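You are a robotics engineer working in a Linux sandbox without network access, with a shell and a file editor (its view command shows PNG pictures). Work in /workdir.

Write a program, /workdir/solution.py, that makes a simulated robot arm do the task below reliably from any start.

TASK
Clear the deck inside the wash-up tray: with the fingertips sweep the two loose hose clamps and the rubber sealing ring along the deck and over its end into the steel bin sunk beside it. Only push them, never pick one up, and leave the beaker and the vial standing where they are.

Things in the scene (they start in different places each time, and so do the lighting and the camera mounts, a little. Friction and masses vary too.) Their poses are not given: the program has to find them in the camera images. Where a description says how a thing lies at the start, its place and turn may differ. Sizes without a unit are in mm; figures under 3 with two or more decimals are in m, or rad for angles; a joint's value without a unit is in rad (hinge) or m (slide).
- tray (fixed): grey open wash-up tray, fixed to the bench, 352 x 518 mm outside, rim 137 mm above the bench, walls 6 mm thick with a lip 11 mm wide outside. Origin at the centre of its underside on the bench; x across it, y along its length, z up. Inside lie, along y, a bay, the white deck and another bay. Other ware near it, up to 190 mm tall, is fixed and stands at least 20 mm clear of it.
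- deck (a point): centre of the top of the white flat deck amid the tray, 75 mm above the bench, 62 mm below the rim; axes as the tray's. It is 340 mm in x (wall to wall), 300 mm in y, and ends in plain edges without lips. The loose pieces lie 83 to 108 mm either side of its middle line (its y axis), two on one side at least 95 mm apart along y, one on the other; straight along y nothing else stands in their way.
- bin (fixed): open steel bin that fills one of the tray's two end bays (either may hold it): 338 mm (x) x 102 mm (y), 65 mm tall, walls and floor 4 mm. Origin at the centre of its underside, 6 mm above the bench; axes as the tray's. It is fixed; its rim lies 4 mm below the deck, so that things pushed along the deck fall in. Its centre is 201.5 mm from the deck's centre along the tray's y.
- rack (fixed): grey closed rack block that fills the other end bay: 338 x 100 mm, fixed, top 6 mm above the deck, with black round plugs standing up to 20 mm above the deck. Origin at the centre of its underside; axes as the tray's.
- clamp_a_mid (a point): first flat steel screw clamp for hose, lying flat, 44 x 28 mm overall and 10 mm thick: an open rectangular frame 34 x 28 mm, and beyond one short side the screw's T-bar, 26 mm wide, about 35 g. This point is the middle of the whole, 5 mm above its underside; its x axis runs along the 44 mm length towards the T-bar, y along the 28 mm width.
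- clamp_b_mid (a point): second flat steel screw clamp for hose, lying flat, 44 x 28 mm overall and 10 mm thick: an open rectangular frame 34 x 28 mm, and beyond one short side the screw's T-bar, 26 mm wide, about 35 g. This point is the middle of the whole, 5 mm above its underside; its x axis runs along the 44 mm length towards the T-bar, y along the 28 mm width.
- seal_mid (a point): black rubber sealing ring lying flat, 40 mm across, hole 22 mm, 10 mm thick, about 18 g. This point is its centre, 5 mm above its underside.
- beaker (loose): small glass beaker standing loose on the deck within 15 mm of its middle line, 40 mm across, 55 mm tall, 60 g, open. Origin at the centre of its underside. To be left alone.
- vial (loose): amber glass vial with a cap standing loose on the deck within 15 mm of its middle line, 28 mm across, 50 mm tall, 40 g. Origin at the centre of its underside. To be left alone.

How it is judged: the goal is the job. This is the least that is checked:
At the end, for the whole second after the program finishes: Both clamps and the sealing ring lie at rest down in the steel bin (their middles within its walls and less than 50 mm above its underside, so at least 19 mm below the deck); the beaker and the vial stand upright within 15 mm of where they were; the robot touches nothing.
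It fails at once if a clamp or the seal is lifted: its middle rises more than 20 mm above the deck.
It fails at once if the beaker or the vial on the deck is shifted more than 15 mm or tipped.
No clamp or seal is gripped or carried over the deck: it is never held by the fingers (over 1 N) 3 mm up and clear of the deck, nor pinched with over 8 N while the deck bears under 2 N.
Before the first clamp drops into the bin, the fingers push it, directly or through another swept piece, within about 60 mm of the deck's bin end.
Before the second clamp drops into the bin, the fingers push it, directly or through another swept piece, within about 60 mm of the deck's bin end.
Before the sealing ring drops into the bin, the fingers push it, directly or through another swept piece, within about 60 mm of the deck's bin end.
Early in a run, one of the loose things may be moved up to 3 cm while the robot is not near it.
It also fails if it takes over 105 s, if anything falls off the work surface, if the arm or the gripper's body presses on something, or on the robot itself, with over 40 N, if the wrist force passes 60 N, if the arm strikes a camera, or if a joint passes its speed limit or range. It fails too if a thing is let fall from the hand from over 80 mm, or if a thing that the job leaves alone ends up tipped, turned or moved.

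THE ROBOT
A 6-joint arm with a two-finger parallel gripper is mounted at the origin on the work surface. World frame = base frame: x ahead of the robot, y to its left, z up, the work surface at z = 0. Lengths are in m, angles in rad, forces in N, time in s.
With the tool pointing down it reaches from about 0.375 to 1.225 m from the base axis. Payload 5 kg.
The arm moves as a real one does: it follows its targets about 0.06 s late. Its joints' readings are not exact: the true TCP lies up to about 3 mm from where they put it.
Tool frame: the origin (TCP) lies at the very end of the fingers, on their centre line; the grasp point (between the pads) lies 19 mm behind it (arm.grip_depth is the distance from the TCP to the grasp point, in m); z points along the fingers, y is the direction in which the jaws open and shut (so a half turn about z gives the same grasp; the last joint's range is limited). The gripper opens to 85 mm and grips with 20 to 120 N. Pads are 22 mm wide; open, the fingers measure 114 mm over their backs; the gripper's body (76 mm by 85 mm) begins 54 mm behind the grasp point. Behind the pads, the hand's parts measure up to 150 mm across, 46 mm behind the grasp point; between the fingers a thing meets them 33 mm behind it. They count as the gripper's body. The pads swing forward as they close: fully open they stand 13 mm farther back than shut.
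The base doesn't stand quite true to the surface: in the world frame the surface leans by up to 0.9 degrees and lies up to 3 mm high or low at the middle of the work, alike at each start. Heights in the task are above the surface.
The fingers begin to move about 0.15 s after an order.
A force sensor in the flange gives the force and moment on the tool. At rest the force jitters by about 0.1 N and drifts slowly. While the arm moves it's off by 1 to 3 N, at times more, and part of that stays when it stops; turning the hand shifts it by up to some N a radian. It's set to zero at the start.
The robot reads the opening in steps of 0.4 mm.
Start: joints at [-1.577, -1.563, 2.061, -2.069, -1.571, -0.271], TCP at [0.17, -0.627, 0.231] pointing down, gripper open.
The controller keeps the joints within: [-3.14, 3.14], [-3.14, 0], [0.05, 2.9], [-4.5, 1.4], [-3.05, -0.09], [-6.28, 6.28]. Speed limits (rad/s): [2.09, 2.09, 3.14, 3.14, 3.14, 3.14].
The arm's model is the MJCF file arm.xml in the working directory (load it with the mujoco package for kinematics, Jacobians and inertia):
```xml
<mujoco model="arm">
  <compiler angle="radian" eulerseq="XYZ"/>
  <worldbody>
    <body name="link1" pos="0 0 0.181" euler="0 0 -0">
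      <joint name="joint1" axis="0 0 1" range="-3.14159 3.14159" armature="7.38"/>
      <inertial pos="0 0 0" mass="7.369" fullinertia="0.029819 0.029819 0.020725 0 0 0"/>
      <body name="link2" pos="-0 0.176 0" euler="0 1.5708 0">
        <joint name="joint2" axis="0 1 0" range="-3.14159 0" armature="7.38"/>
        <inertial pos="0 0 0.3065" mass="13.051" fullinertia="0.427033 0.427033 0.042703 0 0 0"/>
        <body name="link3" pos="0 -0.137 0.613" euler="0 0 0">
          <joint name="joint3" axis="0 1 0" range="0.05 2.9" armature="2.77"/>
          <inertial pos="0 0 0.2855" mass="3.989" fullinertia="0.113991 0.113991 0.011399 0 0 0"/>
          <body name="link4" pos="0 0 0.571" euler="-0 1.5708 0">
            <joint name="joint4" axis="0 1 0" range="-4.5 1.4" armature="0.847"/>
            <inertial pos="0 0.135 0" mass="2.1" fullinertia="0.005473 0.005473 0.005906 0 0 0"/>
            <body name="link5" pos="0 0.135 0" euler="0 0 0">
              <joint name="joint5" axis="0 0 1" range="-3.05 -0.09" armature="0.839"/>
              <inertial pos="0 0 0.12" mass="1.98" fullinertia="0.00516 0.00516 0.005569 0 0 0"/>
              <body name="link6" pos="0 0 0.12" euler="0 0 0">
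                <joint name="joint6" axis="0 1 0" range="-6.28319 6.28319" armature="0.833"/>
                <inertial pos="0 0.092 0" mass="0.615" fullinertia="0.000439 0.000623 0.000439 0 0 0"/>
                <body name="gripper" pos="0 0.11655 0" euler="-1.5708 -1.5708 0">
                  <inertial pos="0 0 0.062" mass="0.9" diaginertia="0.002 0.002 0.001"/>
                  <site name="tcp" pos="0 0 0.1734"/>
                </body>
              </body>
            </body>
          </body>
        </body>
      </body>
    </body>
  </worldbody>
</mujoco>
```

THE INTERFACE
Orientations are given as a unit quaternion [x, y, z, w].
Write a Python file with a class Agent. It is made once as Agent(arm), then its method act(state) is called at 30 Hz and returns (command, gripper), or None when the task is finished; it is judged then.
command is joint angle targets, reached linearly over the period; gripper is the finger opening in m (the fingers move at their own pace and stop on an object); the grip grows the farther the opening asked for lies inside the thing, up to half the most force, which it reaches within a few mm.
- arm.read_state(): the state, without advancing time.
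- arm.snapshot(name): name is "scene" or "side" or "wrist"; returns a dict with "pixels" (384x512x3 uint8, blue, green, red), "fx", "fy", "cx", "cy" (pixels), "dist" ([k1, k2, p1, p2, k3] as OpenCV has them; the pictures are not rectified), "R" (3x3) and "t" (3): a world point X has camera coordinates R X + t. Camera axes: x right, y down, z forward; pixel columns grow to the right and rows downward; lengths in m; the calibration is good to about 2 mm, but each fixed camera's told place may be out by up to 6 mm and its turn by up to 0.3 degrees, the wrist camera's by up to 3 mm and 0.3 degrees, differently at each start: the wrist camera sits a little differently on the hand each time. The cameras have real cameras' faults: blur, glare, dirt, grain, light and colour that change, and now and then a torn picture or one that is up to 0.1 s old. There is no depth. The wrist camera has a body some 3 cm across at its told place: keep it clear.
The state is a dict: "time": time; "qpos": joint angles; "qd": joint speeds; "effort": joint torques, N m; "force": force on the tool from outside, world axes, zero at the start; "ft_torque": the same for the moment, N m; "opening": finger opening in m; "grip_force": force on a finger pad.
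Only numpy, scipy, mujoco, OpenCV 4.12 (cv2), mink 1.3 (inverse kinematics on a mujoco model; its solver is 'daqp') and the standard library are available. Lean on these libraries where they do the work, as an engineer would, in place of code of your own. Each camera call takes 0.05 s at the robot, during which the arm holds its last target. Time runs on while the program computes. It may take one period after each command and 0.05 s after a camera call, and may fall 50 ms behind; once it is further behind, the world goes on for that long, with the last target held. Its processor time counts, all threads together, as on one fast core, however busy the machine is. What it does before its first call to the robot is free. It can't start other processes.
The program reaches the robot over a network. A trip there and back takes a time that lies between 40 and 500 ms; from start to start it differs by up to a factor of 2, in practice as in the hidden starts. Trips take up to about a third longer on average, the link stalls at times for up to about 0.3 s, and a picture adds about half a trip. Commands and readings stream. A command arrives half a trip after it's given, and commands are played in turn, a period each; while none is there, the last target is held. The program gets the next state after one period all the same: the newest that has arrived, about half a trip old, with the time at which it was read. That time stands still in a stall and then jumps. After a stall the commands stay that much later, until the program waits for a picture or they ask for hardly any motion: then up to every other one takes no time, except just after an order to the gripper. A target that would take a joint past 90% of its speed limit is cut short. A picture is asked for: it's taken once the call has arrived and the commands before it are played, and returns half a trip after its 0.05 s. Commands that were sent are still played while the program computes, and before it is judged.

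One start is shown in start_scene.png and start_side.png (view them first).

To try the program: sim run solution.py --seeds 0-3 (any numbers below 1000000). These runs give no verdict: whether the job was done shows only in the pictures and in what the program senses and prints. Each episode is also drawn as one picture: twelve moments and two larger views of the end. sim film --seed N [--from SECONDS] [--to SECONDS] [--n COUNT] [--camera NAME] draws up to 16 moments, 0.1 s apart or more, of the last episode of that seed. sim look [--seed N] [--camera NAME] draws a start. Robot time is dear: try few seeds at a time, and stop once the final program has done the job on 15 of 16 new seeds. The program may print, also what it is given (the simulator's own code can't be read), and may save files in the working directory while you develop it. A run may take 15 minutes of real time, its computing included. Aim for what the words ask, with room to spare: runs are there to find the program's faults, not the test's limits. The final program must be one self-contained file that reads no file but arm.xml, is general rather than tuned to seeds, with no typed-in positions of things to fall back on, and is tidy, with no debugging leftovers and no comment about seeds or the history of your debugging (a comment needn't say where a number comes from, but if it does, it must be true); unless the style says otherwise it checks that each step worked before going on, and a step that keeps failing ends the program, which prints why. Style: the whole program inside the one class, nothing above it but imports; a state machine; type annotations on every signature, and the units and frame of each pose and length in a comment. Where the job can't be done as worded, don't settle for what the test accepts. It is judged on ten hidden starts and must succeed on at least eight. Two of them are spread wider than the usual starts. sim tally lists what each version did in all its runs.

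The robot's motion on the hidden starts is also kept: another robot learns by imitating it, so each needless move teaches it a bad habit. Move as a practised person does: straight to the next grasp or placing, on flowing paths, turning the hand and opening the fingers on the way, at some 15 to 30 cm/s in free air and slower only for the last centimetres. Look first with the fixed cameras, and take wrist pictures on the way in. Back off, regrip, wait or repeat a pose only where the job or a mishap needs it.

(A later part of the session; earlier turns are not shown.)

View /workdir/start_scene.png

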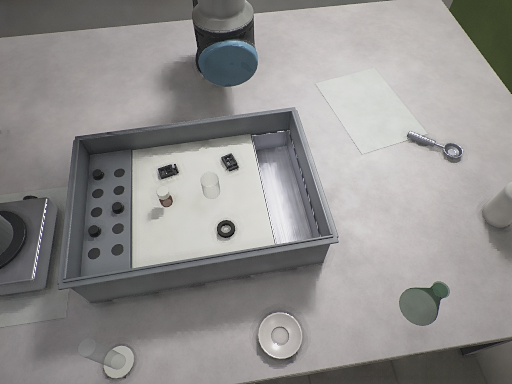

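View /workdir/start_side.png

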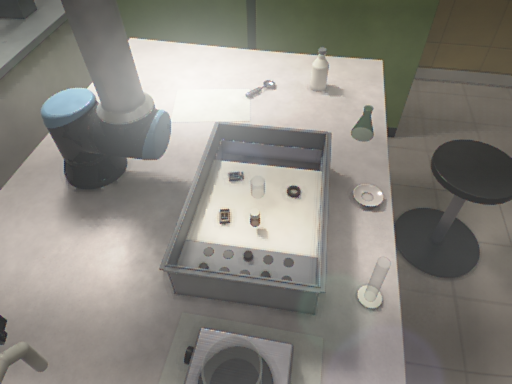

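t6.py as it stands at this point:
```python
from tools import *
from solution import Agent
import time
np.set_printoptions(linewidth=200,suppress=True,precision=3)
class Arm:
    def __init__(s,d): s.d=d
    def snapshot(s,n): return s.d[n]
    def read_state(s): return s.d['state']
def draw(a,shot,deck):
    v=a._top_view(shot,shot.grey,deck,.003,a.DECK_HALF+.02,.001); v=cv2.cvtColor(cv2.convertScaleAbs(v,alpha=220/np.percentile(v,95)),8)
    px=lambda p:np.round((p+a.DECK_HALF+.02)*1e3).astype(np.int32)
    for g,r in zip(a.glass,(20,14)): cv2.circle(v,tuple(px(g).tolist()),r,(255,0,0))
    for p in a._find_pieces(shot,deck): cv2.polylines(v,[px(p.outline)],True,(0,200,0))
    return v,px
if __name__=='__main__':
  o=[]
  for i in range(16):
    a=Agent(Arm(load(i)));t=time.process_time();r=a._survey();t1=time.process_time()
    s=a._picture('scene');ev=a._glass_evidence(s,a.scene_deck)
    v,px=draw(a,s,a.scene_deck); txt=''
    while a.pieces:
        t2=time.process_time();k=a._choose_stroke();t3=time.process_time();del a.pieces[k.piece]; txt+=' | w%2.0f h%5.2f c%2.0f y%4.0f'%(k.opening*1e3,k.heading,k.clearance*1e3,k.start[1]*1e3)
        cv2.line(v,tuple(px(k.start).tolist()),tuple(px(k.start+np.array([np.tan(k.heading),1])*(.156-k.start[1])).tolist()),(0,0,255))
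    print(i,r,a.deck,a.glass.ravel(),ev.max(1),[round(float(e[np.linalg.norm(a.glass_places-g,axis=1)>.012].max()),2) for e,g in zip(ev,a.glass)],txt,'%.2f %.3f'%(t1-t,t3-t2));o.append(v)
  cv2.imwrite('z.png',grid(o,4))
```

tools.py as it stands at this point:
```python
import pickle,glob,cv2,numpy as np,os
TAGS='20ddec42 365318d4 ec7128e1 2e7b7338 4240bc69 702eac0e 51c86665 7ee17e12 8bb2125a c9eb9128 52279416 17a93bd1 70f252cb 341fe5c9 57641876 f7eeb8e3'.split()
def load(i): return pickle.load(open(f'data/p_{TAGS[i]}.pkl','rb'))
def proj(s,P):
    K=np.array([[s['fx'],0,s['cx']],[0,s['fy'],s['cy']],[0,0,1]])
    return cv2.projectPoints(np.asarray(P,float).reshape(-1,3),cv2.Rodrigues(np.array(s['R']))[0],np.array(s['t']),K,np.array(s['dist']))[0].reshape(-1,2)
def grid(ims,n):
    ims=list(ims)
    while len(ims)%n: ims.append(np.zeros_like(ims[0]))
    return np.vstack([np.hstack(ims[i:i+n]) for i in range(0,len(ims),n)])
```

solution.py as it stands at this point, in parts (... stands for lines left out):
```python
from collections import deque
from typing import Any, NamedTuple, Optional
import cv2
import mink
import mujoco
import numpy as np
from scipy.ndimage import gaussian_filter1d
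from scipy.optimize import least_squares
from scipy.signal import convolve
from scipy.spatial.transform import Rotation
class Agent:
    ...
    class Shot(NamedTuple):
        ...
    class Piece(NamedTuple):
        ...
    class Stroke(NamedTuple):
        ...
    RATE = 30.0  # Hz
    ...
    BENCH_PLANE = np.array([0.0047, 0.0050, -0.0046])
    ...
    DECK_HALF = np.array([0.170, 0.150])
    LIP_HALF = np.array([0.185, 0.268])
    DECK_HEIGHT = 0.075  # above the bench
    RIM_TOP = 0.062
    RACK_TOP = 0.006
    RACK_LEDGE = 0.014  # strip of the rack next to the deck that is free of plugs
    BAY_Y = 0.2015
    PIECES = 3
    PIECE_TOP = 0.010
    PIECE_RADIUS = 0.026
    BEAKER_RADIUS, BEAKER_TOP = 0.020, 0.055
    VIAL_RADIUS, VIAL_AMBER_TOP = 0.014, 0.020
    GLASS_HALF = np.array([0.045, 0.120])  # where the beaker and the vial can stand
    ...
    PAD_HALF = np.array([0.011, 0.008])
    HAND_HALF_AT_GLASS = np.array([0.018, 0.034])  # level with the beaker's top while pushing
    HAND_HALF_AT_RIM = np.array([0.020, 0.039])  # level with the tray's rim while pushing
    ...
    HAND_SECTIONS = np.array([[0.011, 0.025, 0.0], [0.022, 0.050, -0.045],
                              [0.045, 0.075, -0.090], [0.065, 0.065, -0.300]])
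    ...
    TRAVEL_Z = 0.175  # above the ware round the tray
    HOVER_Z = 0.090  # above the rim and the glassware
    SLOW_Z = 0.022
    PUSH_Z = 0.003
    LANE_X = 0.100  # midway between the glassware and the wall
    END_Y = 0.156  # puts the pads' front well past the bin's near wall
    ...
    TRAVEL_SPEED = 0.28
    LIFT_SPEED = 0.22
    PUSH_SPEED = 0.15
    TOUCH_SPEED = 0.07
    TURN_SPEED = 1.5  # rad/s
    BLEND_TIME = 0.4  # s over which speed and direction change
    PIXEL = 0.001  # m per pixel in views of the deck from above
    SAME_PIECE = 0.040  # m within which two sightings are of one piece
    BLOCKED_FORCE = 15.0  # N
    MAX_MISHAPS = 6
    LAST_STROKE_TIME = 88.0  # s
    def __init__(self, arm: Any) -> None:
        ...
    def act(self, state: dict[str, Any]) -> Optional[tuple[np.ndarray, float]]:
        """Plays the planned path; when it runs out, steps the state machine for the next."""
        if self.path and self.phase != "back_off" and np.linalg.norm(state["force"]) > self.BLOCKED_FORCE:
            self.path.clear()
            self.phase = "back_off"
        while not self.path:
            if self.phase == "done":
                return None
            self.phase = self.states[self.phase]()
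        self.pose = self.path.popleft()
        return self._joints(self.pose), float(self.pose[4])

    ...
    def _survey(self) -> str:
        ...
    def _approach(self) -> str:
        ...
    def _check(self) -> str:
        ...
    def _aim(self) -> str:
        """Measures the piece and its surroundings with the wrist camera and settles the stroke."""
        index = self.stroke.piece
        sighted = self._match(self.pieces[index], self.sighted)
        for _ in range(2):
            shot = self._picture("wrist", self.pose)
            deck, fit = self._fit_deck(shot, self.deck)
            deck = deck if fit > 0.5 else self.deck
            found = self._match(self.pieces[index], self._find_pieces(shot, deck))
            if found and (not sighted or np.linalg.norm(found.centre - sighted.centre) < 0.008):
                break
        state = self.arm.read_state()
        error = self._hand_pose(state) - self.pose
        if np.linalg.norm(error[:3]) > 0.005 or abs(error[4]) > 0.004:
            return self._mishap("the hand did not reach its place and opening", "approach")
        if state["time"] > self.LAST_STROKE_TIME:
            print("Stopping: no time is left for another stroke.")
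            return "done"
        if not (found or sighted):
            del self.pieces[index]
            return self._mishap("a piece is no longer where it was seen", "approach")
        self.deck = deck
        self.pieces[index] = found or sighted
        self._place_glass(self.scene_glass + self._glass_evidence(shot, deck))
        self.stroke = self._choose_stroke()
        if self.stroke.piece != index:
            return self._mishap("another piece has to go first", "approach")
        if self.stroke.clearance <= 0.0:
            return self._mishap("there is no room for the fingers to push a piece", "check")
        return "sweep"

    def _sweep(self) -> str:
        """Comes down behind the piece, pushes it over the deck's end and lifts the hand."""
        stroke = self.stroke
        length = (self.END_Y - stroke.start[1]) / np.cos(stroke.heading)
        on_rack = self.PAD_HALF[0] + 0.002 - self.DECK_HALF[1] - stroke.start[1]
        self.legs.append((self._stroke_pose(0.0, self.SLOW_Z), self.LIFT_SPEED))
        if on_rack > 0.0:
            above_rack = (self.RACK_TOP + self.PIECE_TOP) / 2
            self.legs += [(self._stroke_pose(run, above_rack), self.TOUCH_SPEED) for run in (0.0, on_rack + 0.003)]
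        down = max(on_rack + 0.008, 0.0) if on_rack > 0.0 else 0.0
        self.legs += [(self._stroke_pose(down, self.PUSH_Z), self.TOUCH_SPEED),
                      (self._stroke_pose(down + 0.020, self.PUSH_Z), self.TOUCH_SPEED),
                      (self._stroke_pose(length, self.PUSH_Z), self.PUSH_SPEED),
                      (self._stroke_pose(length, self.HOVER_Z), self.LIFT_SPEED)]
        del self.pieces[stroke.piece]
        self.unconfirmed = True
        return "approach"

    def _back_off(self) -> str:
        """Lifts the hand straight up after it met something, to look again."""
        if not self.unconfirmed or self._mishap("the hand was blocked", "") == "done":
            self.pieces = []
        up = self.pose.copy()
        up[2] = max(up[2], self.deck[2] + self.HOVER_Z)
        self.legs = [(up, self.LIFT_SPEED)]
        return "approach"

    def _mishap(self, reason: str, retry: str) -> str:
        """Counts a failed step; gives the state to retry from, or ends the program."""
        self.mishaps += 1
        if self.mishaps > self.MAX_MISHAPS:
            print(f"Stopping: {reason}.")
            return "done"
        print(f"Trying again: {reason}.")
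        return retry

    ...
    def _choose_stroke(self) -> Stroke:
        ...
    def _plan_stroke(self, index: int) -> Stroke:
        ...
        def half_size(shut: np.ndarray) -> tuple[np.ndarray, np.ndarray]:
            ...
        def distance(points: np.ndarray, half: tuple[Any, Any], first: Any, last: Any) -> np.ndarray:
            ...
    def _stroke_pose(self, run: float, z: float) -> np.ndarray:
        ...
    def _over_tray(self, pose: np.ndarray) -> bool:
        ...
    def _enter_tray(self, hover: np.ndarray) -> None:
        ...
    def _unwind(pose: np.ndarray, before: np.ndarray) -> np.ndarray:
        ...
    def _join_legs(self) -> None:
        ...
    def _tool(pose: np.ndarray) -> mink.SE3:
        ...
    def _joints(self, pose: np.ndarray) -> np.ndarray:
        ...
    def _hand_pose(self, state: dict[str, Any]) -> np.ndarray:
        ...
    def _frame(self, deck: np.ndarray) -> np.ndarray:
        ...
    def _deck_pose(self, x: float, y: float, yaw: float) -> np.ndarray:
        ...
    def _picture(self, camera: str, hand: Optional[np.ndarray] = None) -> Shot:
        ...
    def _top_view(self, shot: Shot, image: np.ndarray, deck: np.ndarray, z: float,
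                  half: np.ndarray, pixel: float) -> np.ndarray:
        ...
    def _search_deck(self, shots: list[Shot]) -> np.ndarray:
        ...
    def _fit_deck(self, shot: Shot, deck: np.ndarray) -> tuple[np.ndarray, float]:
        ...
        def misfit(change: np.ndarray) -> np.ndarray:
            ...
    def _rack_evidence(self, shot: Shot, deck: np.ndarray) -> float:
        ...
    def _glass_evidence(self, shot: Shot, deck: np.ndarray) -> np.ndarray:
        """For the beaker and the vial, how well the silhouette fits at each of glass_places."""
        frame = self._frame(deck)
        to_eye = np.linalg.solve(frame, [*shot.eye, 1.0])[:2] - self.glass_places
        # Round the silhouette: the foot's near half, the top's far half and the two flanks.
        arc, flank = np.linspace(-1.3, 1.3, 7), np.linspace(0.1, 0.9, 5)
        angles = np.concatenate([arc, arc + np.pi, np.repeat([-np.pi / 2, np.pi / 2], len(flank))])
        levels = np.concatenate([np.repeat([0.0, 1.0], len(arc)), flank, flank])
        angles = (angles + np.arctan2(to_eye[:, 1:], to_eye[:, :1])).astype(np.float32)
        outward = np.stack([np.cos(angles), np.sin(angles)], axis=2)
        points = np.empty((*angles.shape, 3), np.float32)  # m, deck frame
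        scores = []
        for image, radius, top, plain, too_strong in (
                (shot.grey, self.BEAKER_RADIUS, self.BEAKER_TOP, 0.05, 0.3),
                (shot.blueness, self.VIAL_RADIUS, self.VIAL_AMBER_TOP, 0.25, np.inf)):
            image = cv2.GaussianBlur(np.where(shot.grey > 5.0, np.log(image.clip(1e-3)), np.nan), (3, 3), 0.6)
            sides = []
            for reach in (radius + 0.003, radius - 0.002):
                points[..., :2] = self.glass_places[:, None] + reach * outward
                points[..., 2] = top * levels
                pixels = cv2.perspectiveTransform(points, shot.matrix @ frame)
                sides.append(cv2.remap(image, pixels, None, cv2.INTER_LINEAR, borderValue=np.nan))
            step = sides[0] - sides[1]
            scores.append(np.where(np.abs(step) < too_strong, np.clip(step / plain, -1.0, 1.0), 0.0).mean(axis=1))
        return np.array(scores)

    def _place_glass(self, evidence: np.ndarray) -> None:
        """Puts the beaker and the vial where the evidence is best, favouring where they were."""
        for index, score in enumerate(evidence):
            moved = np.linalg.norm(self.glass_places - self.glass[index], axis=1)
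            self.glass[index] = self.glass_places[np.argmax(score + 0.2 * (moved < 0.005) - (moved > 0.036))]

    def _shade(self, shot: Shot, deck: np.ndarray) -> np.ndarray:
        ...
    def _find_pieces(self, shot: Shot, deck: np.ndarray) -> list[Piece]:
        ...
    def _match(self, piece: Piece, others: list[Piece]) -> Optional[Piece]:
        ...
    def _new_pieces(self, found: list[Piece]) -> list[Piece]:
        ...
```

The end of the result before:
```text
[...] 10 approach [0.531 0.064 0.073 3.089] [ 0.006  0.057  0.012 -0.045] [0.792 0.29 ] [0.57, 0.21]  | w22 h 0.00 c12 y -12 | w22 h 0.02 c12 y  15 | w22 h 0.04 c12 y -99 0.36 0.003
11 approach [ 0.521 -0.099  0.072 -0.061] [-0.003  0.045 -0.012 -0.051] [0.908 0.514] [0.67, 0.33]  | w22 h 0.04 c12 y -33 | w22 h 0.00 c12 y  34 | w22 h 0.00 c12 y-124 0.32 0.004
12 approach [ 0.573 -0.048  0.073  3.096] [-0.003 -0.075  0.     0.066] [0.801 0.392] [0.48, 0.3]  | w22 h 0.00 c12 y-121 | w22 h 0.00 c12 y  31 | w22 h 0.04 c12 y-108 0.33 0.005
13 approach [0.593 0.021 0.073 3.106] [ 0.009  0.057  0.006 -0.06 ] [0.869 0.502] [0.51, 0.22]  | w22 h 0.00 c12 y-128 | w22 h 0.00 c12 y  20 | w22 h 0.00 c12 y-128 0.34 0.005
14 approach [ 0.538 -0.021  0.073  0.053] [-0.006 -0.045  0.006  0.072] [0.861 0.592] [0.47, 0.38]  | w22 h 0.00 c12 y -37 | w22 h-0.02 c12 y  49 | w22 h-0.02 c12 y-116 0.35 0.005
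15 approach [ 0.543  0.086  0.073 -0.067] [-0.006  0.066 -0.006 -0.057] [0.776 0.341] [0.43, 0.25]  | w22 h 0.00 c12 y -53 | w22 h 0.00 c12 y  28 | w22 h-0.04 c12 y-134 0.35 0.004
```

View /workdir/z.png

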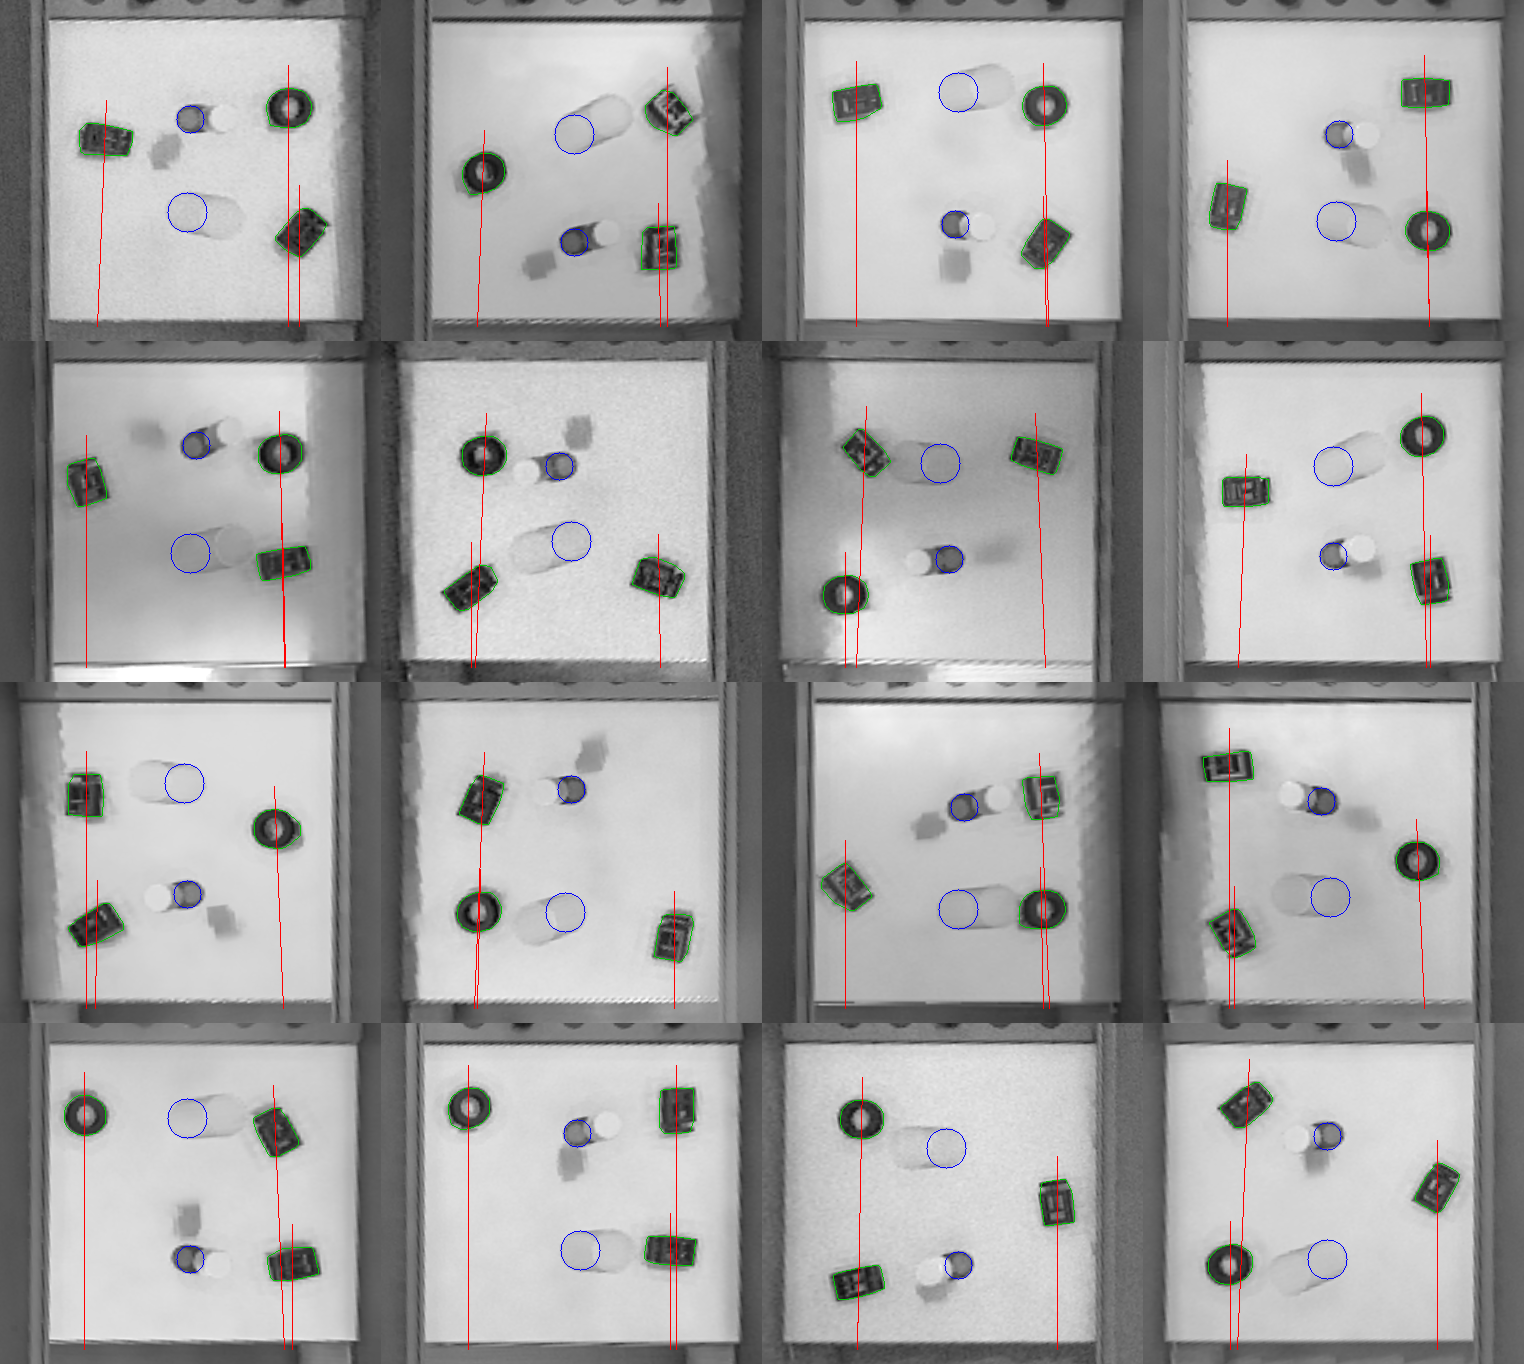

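```bash
cd /workdir; python - <<'E'
s=open('solution.py').read()
def rep(a,b):
    global s
    assert s.count(a)==1,a
    s=s.replace(a,b)
i=s.index("        if not self.unconfirmed or self._mishap"); j=s.index("    def _mishap")
s=s[:i]+'''        up = self.pose.copy()
        up[2] = max(up[2], self.deck[2] + self.HOVER_Z)
        self.legs = [(up, self.LIFT_SPEED)]
        self._join_legs()
        return self._mishap("the hand was blocked", "approach")

'''+s[j:]
rep('''        if self.path and self.phase != "back_off" and np.linalg.norm(state["force"]) > self.BLOCKED_FORCE:
''','''        if self.phase == "check" and np.linalg.norm(state["force"]) > self.BLOCKED_FORCE:
''')
rep('''        down = max(on_rack + 0.008, 0.0) if on_rack > 0.0 else 0.0
''','')
rep('''        if on_rack > 0.0:
''','''        down = 0.0  # m along the stroke to where the fingertips are at pushing height
        if on_rack > 0.0:
            down = on_rack + 0.008
''')
rep("sighted.centre) < 0.008","sighted.centre) < 0.010")
rep('''            self.glass[index] = self.glass_places[np.argmax(score + 0.2 * (moved < 0.005) - (moved > 0.036))]
''','''            best = np.argmax(score + 0.2 * (moved < 0.005) - (moved > 0.036))
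            if score[best] > 0.55 or np.isnan(moved[best]):
                self.glass[index] = self.glass_places[best]
''')
rep("self.VIAL_AMBER_TOP, 0.25,","self.VIAL_AMBER_TOP, 0.12,")
rep("(radius + 0.003, radius - 0.002)","(radius + 0.003, radius - 0.003)")
open('solution.py','w').write(s)
E
python t6.py | cut -c1-110
cat > dev_tail.py <<'E'

import pickle, time
Base=Agent
class Rec:
    def __init__(s,arm,o): s.arm=arm; s.o=o
    def read_state(s): return s.arm.read_state()
    def snapshot(s,n):
        r=s.arm.snapshot(n); s.o.shots.append((n,r,s.o.pose.copy(),s.o.phase)); return r
class Agent(Base):
    def __init__(self,arm):
        self.shots=[]; self.log=[]; self.raw=arm
        super().__init__(Rec(arm,self))
        for k,f in list(self.states.items()): self.states[k]=self.wrap(k,f)
    def wrap(self,k,f):
        def g():
            t=time.process_time(); r=f()
            if k in('survey','aim','check'):
                s=self.stroke
                print('%5.1f %s>%s cpu%.2f'%(self.raw.read_state()['time'],k,r,time.process_time()-t),[(p.centre*1e3).round().astype(int).tolist() for p in self.pieces],(self.glass.ravel()*1e3).round().astype(int),
                  *(((self.deck-self.scene_deck)*1e3).round(),'w%.0f h%.2f c%.0f'%(s.opening*1e3,s.heading,s.clearance*1e3)) if k=='aim' else ())
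            return r
        return g
    def act(self,state):
        r=super().act(state)
        self.log.append((state['time'],self.pose.copy(),self._hand_pose(state),state['force']))
        if r is None:
            for n in('wrist','side','wrist'): self.arm.snapshot(n)
            pickle.dump((self.log,self.shots,self.deck,self.scene_deck),open('data/r_%d_%d.pkl'%(self.scene_deck[0]*1e4,self.scene_deck[1]*1e4),'wb'))
            print('saved r_%d_%d'%(self.scene_deck[0]*1e4,self.scene_deck[1]*1e4))
        return r
E
cat solution.py dev_tail.py > dev.py; sim run dev.py --seeds 5-6
```

```text
0 approach [ 0.552 -0.098  0.073  3.072] [-0.006  0.042  0.    -0.051] [0.978 0.749] [0.44, 0.48]  | w22 h-0.0
1 approach [0.519 0.107 0.073 3.203] [ 0.003 -0.036  0.003  0.072] [0.98  0.698] [0.55, 0.57]  | w22 h-0.04 c1
2 approach [ 0.597 -0.016  0.073  3.083] [ 0.006 -0.078  0.     0.054] [0.958 0.811] [0.43, 0.45]  | w22 h 0.0
3 approach [ 0.593 -0.1    0.073  3.153] [ 0.003  0.051  0.003 -0.036] [0.865 0.809] [0.45, 0.44]  | w22 h 0.0
4 approach [0.546 0.112 0.074 3.082] [ 0.     0.042  0.006 -0.066] [0.783 0.738] [0.61, 0.58]  | w22 h 0.00 c1
5 approach [ 0.519  0.09   0.073 -0.027] [ 0.     0.03  -0.009 -0.045] [0.953 0.702] [0.48, 0.43]  | w22 h 0.0
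6 approach [ 0.567 -0.033  0.073 -0.02 ] [-0.012 -0.048 -0.003  0.048] [0.822 0.726] [0.61, 0.49]  | w22 h 0.0
7 approach [0.606 0.084 0.074 3.101] [ 0.    -0.045  0.003  0.045] [0.887 0.701] [0.58, 0.4]  | w22 h-0.04 c12
8 approach [ 0.566 -0.043  0.073  0.038] [-0.003 -0.066  0.     0.042] [0.902 0.814] [0.46, 0.48]  | w22 h 0.0
9 approach [0.587 0.01  0.073 0.04 ] [-0.006  0.06   0.    -0.063] [0.944 0.731] [0.52, 0.43]  | w22 h 0.00 c1
10 approach [0.531 0.064 0.073 3.089] [ 0.006  0.057  0.012 -0.045] [0.833 0.626] [0.61, 0.49]  | w22 h 0.00 c
11 approach [ 0.521 -0.099  0.072 -0.061] [-0.003  0.045 -0.009 -0.048] [0.964 0.778] [0.7, 0.51]  | w22 h 0.0
12 approach [ 0.573 -0.048  0.073  3.096] [-0.003 -0.075 -0.003  0.063] [0.847 0.675] [0.49, 0.42]  | w22 h 0.
13 approach [0.593 0.021 0.073 3.106] [ 0.009  0.057  0.006 -0.06 ] [0.89  0.737] [0.58, 0.43]  | w22 h 0.00 c
14 approach [ 0.538 -0.021  0.073  0.053] [-0.006 -0.045  0.006  0.072] [0.912 0.72 ] [0.51, 0.57]  | w22 h 0.
15 approach [ 0.543  0.086  0.073 -0.067] [-0.006  0.066 -0.006 -0.057] [0.815 0.676] [0.43, 0.48]  | w22 h 0.
seed 5: ran (21.12 s)
  peaks (forces smoothed over 0.04 s; joint_speed as a share of its limit): {'wrist_N': 4.17, 'joint_speed': 0.32}
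  printed:
      1.0 survey>approach cpu0.34 [[-87, -56], [87, 66], [-100, 76]] [  0  30  -9 -45]
      5.1 check>aim cpu0.14 [[-87, -56], [89, 66], [-100, 76]] [  0  30  -9 -45]
      5.6 aim>sweep cpu0.15 [[-87, -56], [92, 66], [-100, 76]] [  3  30  -9 -45] [ -6.   4.  -0. -11.] w22 h0.02 c12
      9.6 check>aim cpu0.10 [[-87, -56], [-99, 76]] [  3  30  -9 -45]
     10.1 aim>sweep cpu0.13 [[-87, -56], [-100, 78]] [  0  30  -9 -45] [ 1.  1.  0. -7.] w22 h0.00 c12
     13.9 check>aim cpu0.11 [[-88, -55]] [  0  30  -9 -45]
     14.4 aim>sweep cpu0.12 [[-91, -54]] [ -3  30 -12 -45] [ 4.  1.  0. -7.] w22 h-0.02 c12
    Done: the deck is clear.
     18.1 check>done cpu0.10 [] [ -3  30 -12 -45]
    saved r_5206_868
seed 6: ran (24.52 s)
  peaks (forces smoothed over 0.04 s; joint_speed as a share of its limit): {'wrist_N': 4.51, 'joint_speed': 0.28}
  printed:
      0.9 survey>approach cpu0.33 [[-107, 83], [85, -56], [-86, -58]] [-12 -48  -3  48]
      4.5 check>aim cpu0.14 [[-107, 85], [90, -54], [-86, -58]] [-12 -48  -3  48]
      5.0 aim>sweep cpu0.16 [[-107, 85], [93, -59], [-86, -58]] [ -6 -48   0  45] [-6.  5. -0. -1.] w22 h0.02 c12
    Trying again: the hand was blocked.
    Trying again: a swept piece stayed on the deck.
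      9.3 check>approach cpu0.11 [[-108, 84], [-86, -58], [91, 73]] [ -6 -48   0  45]
    Trying again: the hand was blocked.
     11.6 check>aim cpu0.11 [[-108, 84], [-85, -60], [96, 73]] [ -6 -48   0  45]
     12.2 aim>sweep cpu0.15 [[-108, 84], [-85, -60], [98, 74]] [ -6 -48   3  45] [-6. -0. -0. -1.] w22 h0.00 c12
    Trying again: the hand was blocked.
    Trying again: the hand was blocked.
    Trying again: a swept piece stayed on the deck.
     17.1 check>approach cpu0.11 [[-108, 84], [-87, -58], [-156, 120]] [ -6 -48   3  45]
     18.2 check>aim cpu0.11 [[-108, 84], [-86, -58], [-156, 120]] [ -6 -48   3  45]
     18.7 aim>sweep cpu0.14 [[-103, 85], [-86, -58], [-156, 120]] [ -9 -45   0  48] [-4. -1. -0. -8.] w22 h0.00 c12
    Stopping: the hand was blocked.
    saved r_5646_-373
seed 5 drawn, picture: /workdir/pics/film_26_5.png
seed 6 drawn, picture: /workdir/pics/film_26_6.png
2 run
```

```bash
cd /workdir; python - <<'E'
from tools import *
np.set_printoptions(linewidth=200,suppress=True,precision=1)
for f in ['r_5206_868','r_5646_-373']:
    log=pickle.load(open(f'data/{f}.pkl','rb'))[0]
    print(f)
    for l in log[::10]: print('%.1f'%l[0],l[2][:3]*1e3,'%.2f'%l[2][3],l[3])
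for f in sorted(glob.glob('data/e_*.pkl')):
    log=pickle.load(open(f,'rb'))[0]; F=np.array([l[3] for l in log if l[2][2]>.09]); print(f,F.min(0),F.max(0))
E
```

View /workdir/pics/film_26_5.png

View /workdir/pics/film_26_6.png

```text
r_5206_868
0.0 [ 170.1 -627.4  231.4] -1.31 [0. 0. 0.]
1.3 [ 170.1 -627.4  231.4] -1.31 [-0.2 -0.  -0.1]
1.7 [ 184.9 -602.2  236.7] -1.31 [-0.1 -1.2 -1.1]
2.0 [ 228.1 -529.4  248.1] -1.21 [-0.5 -2.   0.7]
2.3 [ 265.2 -466.4  248.4] -0.95 [-2.  -3.4  0.3]
2.6 [ 309.1 -392.2  248.4] -0.63 [-2.8 -4.5 -0.1]
2.9 [ 353.6 -316.7  248.3] -0.31 [-1.3 -4.3 -0.4]
3.3 [ 409.4 -222.2  248.3] 0.10 [-3.6 -5.8  1. ]
3.6 [ 452.1 -149.9  248.1] 0.41 [-3.  -6.7 -0.4]
4.0 [498.2 -71.9 230. ] 0.74 [-1.2 -8.   0.9]
4.3 [546.8  10.5 200. ] 1.10 [-0.1 -8.8  0.3]
5.8 [605.7 110.4 163.8] 1.52 [ 1.5 -9.   0.1]
6.2 [606.  110.3 161.7] 1.52 [ 1.5 -9.1  1.7]
6.5 [606.3 109.8 107.1] 1.52 [ 2.6 -9.  -1. ]
6.8 [606.7 112.6  78.5] 1.51 [ 1.7 -9.8  0. ]
7.1 [608.3 137.6  76.9] 1.51 [  1.4 -10.1  -0.2]
7.5 [611.2 186.3  77.2] 1.51 [ 2.9 -8.8  0.3]
7.8 [613.5 229.   78.8] 1.51 [ 1.5 -8.6 -0.7]
8.1 [614.  242.6 124.4] 1.51 [ 1.7 -8.4 -0.7]
8.5 [569.4 215.6 164.5] 1.52 [ 3.3 -7.8 -0.3]
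8.8 [493.  170.3 163.6] 1.53 [ 2.5 -8.5  0. ]
10.3 [416.4 124.8 163. ] 1.53 [ 2.4 -8.9  0.7]
10.7 [417.9 124.6 151.4] 1.53 [ 2.1 -9.1  1.7]
11.0 [422.1 123.9  98.8] 1.54 [ 2.1 -8.8 -0.8]
11.3 [422.9 129.   76.7] 1.54 [ 2.6 -9.2 -0.5]
11.7 [424.1 160.6  76.2] 1.54 [ 2.5 -9.4  0.4]
12.0 [425.9 211.6  76.5] 1.54 [ 3.  -9.   0.3]
12.3 [426.6 246.   98.9] 1.54 [ 1.4 -8.3 -0.8]
12.7 [427.4 232.5 159.2] 1.54 [ 2.3 -7.5  0.8]
13.0 [429.  147.5 163.2] 1.55 [ 1.3 -8.8 -0.2]
14.4 [432.5  -8.  162.4] 1.58 [ 2.4 -8.9  0.2]
14.7 [432.5  -8.  162.4] 1.58 [ 2.2 -8.9 -0.2]
15.1 [432.6  -7.7 139.4] 1.57 [ 2.1 -8.4  0.8]
15.4 [431.4  -6.4  87. ] 1.56 [ 2.1 -9.1 -1.1]
15.7 [431.8   4.   75.5] 1.56 [ 2.1 -9.5 -0.5]
16.1 [432.4  43.9  75.7] 1.56 [ 1.6 -9.3 -0.1]
16.4 [433.1  90.2  75.9] 1.56 [ 1.8 -9.1 -0.6]
16.7 [433.7 134.   76.1] 1.56 [ 1.7 -8.9 -0.4]
17.1 [434.6 194.   76.4] 1.56 [ 1.8 -9.3  0.4]
17.4 [435.  235.9  79.2] 1.56 [ 1.8 -8.2 -0.6]
r_5646_-373
0.0 [ 170.1 -627.4  231.4] -1.31 [0. 0. 0.]
1.3 [ 170.1 -627.4  231.3] -1.31 [ 0.2 -0.  -0.2]
1.6 [ 183.6 -613.3  235.7] -1.31 [-2.3 -2.1 -0.5]
2.0 [ 247.1 -547.6  248. ] -1.13 [-1.7 -0.  -0.8]
2.3 [ 307.  -485.4  247.9] -0.73 [-4.2  0.7  0.1]
2.7 [ 375.  -414.9  247.9] -0.29 [-6.1  0.2  0.2]
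3.0 [ 436.6 -351.   247.9] 0.12 [-9.5 -3.8  0.1]
3.3 [ 502.9 -282.2  247.4] 0.56 [-9.7 -4.8  1.3]
3.7 [ 564.9 -218.   218.8] 0.97 [-10.5  -8.4  -0.3]
5.2 [ 647.2 -132.4  162.8] 1.51 [ -7.6 -11.7  -0.1]
5.5 [ 647.2 -132.4  162.6] 1.51 [ -7.7 -11.6   0.5]
5.8 [ 648.4 -133.2  129.6] 1.52 [ -7.5 -11.4   0.9]
6.2 [ 649.1 -133.    81.1] 1.53 [ -6.8 -11.4  -0.5]
6.5 [ 649.9 -115.9   75.8] 1.53 [ -7.3 -11.4  -0.5]
6.8 [651.7 -72.1  76.1] 1.53 [ -6.3 -11.1   0.7]
7.2 [653.7 -22.1  76.4] 1.53 [ -7.  -12.1   0.6]
7.5 [654.7   9.1  78.3] 1.53 [ -7.2 -11.1  -1.4]
7.8 [655.    8.7 138.7] 1.53 [ -6.8 -11.    0.4]
8.2 [654.7   8.6 163. ] 1.53 [ -7.1 -11.4  -0.3]
8.5 [603.    9.6 162.8] 1.54 [ -6.6 -10.5   0.1]
9.3 [452.4  12.3 162.7] 1.55 [ -6.7 -12.1  -0.6]
9.7 [452.4  12.3 162.6] 1.55 [ -6.7 -12.2  -0.3]
10.1 [464.2  11.5 162.8] 1.55 [-10.7 -10.    1.1]
10.4 [553.4   6.5 163.1] 1.54 [ -8.3 -10.8  -0.2]
10.7 [606.6   3.4 163.2] 1.54 [ -8.1 -11.3   0.4]
12.2 [648.7   1.  163.5] 1.53 [ -7.3 -11.    0.2]
12.6 [648.8   1.1 163.5] 1.53 [ -7.5 -11.1   0.2]
12.9 [650.2   0.4 155.3] 1.53 [ -7.2 -10.5   2.2]
13.2 [656.5  -3.2  94.9] 1.55 [ -5.9 -11.6   0.1]
13.6 [657.4   5.6  76.5] 1.55 [ -7.1 -11.2   0.4]
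13.9 [658.2  41.6  76.7] 1.55 [ -7.6 -12.   -0.9]
14.3 [659.2  92.8  77.1] 1.55 [ -6.8 -11.6  -0.1]
14.6 [659.2 116.2 104.5] 1.55 [ -7.2 -10.7  -0.3]
14.9 [635.3 103.1 163.4] 1.55 [-11.8 -14.4   1.6]
15.2 [596.5  82.9 163.7] 1.55 [ -6.8 -10.8   0.2]
15.6 [514.   39.6 163. ] 1.55 [ -7.3 -11.   -0.3]
15.9 [508.9  36.9 162.9] 1.55 [ -8.4 -11.8  -0.7]
16.3 [508.4  36.5 163. ] 1.55 [ -6.8 -11.3  -0.3]
17.2 [451.1   6.3 162.6] 1.55 [ -7.  -10.9   0.1]
18.7 [451.1   6.3 162.6] 1.55 [ -7.  -11.2  -0.3]
19.1 [451.1   6.3 162.6] 1.55 [ -7.1 -11.2   0.1]
19.4 [454.8   5.9 135.1] 1.55 [ -6.2 -12.1  -2.9]
19.8 [459.2   5.7  92.5] 1.54 [ -6.7 -11.5   0.4]
20.1 [459.6  13.8  75.8] 1.54 [ -7.3 -11.   -0.1]
20.4 [460.7  48.4  75.8] 1.54 [ -7.2 -11.2   0.3]
20.7 [461.8  90.8  76.1] 1.54 [ -6.8 -12.    0.3]
21.1 [462.3 120.5 104.9] 1.54 [ -7.  -10.3   3.7]
data/e_5202.pkl [ -6.4 -11.3  -2.5] [3.4 1.7 3.8]
data/e_5428.pkl [-2.7 -6.5 -2.3] [2.8 8.  5. ]
data/e_5643.pkl [-10.6 -15.4  -3.4] [0.2 1.  2.9]
data/e_5928.pkl [-2.2 -3.  -3.3] [5.1 5.2 2. ]
data/e_5932.pkl [-3.9 -4.5 -1.8] [5.  4.2 2.2]
data/e_6078.pkl [-2.5 -3.1 -1.6] [1.7 1.  4.7]
```

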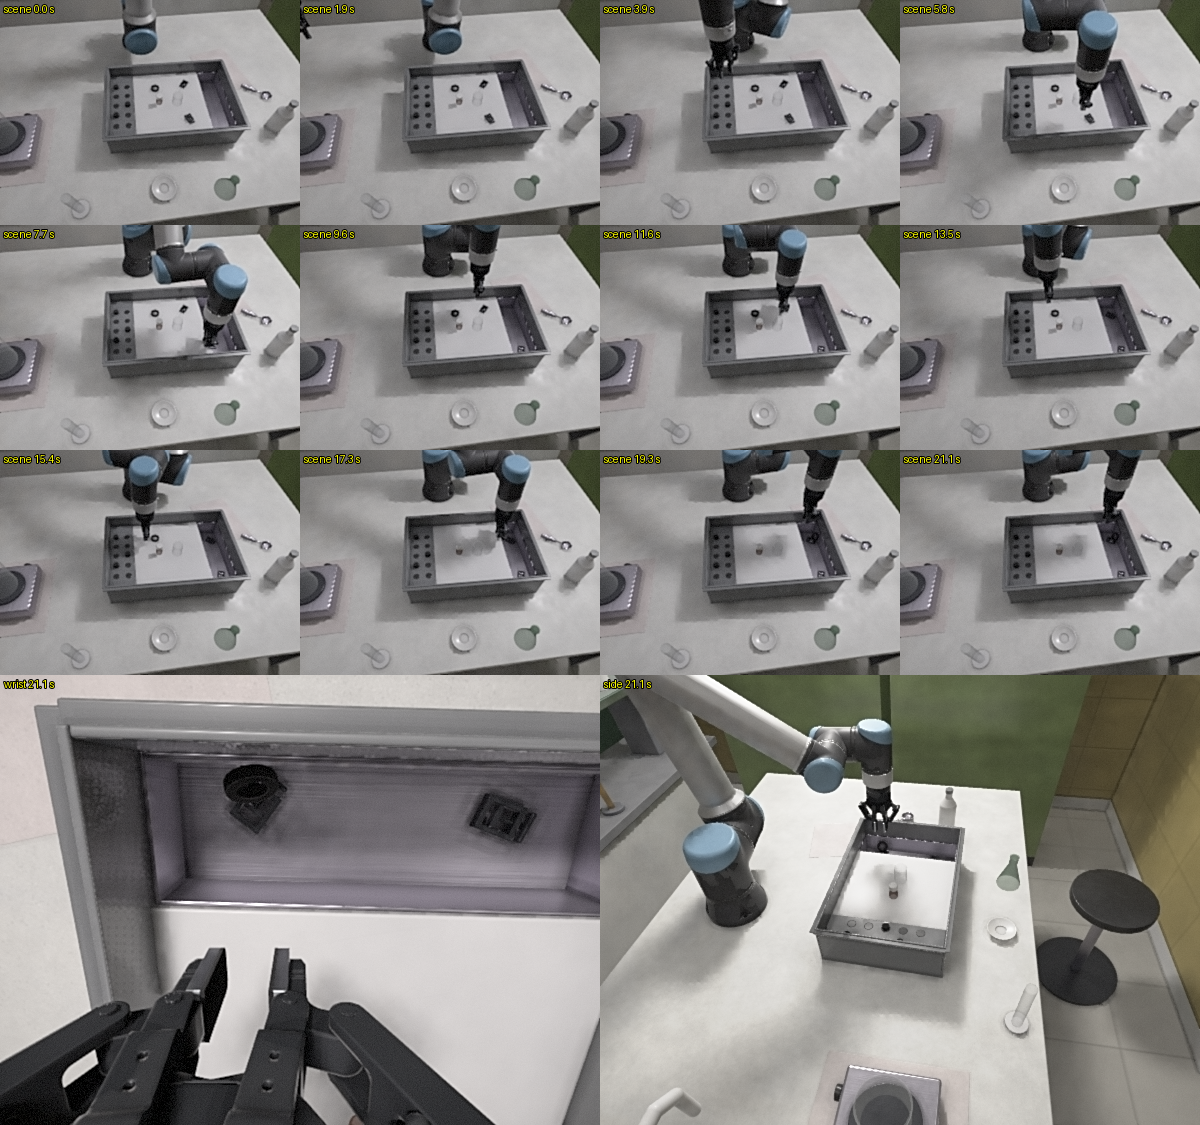

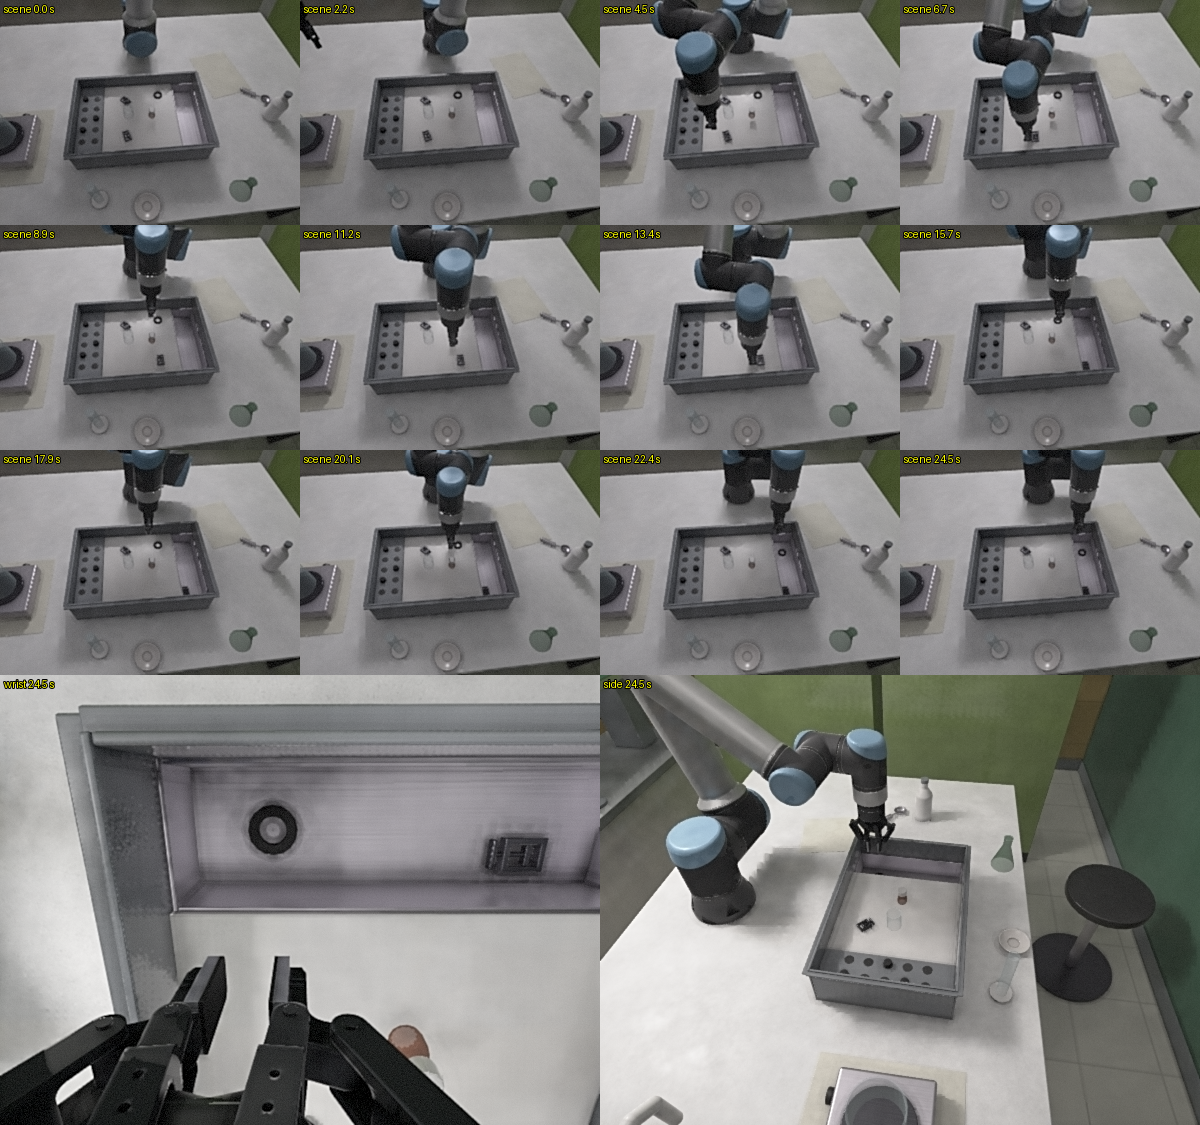

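```bash
cd /workdir; cat > rv.py <<'E'
from t6 import *
import sys
def replay(f):
    log,shots,deck,sdeck=pickle.load(open(f,'rb'))
    a=Agent(Arm({'scene':shots[0][1]})); a._place_glass(a._glass_evidence(a._picture('scene'),sdeck))
    for n,r,pose,ph in shots:
        if ph in('check','aim'):
            a.arm=Arm({n:r}); s=a._picture(n,pose); k,q=a._fit_deck(s,sdeck); yield a,n,s,k,q
if __name__=='__main__':
    o=[]
    for f in sys.argv[1:]:
        for a,n,s,k,q in replay(f'data/{f}.pkl'):
            v,_=draw(a,s,k); cv2.putText(v,'%s %.2f'%(n,q),(5,15),0,.5,(0,255,255)); o.append(v)
    cv2.imwrite('z.png',grid(o,5))
E
python rv.py r_5206_868 r_5646_-373
python - <<'E'
from rv import *
import cProfile,pstats
def f():
    for a,n,s,k,q in replay('data/r_5206_868.pkl'): a._glass_evidence(s,k); a._find_pieces(s,k)
f();cProfile.run('f()','/tmp/p');pstats.Stats('/tmp/p').sort_stats('cumtime').print_stats(16)
E
```

View /workdir/z.png

```text
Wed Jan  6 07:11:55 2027    /tmp/p

         26031 function calls (25982 primitive calls) in 0.534 seconds

   Ordered by: cumulative time
   List reduced from 356 to 16 due to restriction <16>

   ncalls  tottime  percall  cumtime  percall filename:lineno(function)
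        1    0.000    0.000    0.534    0.534 {built-in method builtins.exec}
        1    0.000    0.000    0.534    0.534 <string>:1(<module>)
        1    0.001    0.001    0.534    0.534 <stdin>:3(f)
        7    0.004    0.001    0.350    0.050 /workdir/solution.py:548(_find_pieces)
        7    0.303    0.043    0.303    0.043 {filter2D}
        8    0.000    0.000    0.111    0.014 /workdir/rv.py:3(replay)
        8    0.048    0.006    0.085    0.011 /workdir/solution.py:500(_glass_evidence)
        7    0.003    0.000    0.046    0.007 /workdir/solution.py:456(_fit_deck)
        8    0.010    0.001    0.046    0.006 /workdir/solution.py:405(_picture)
        7    0.004    0.001    0.030    0.004 /workdir/solution.py:534(_shade)
        8    0.023    0.003    0.023    0.003 {undistort}
       39    0.014    0.000    0.014    0.000 {remap}
```

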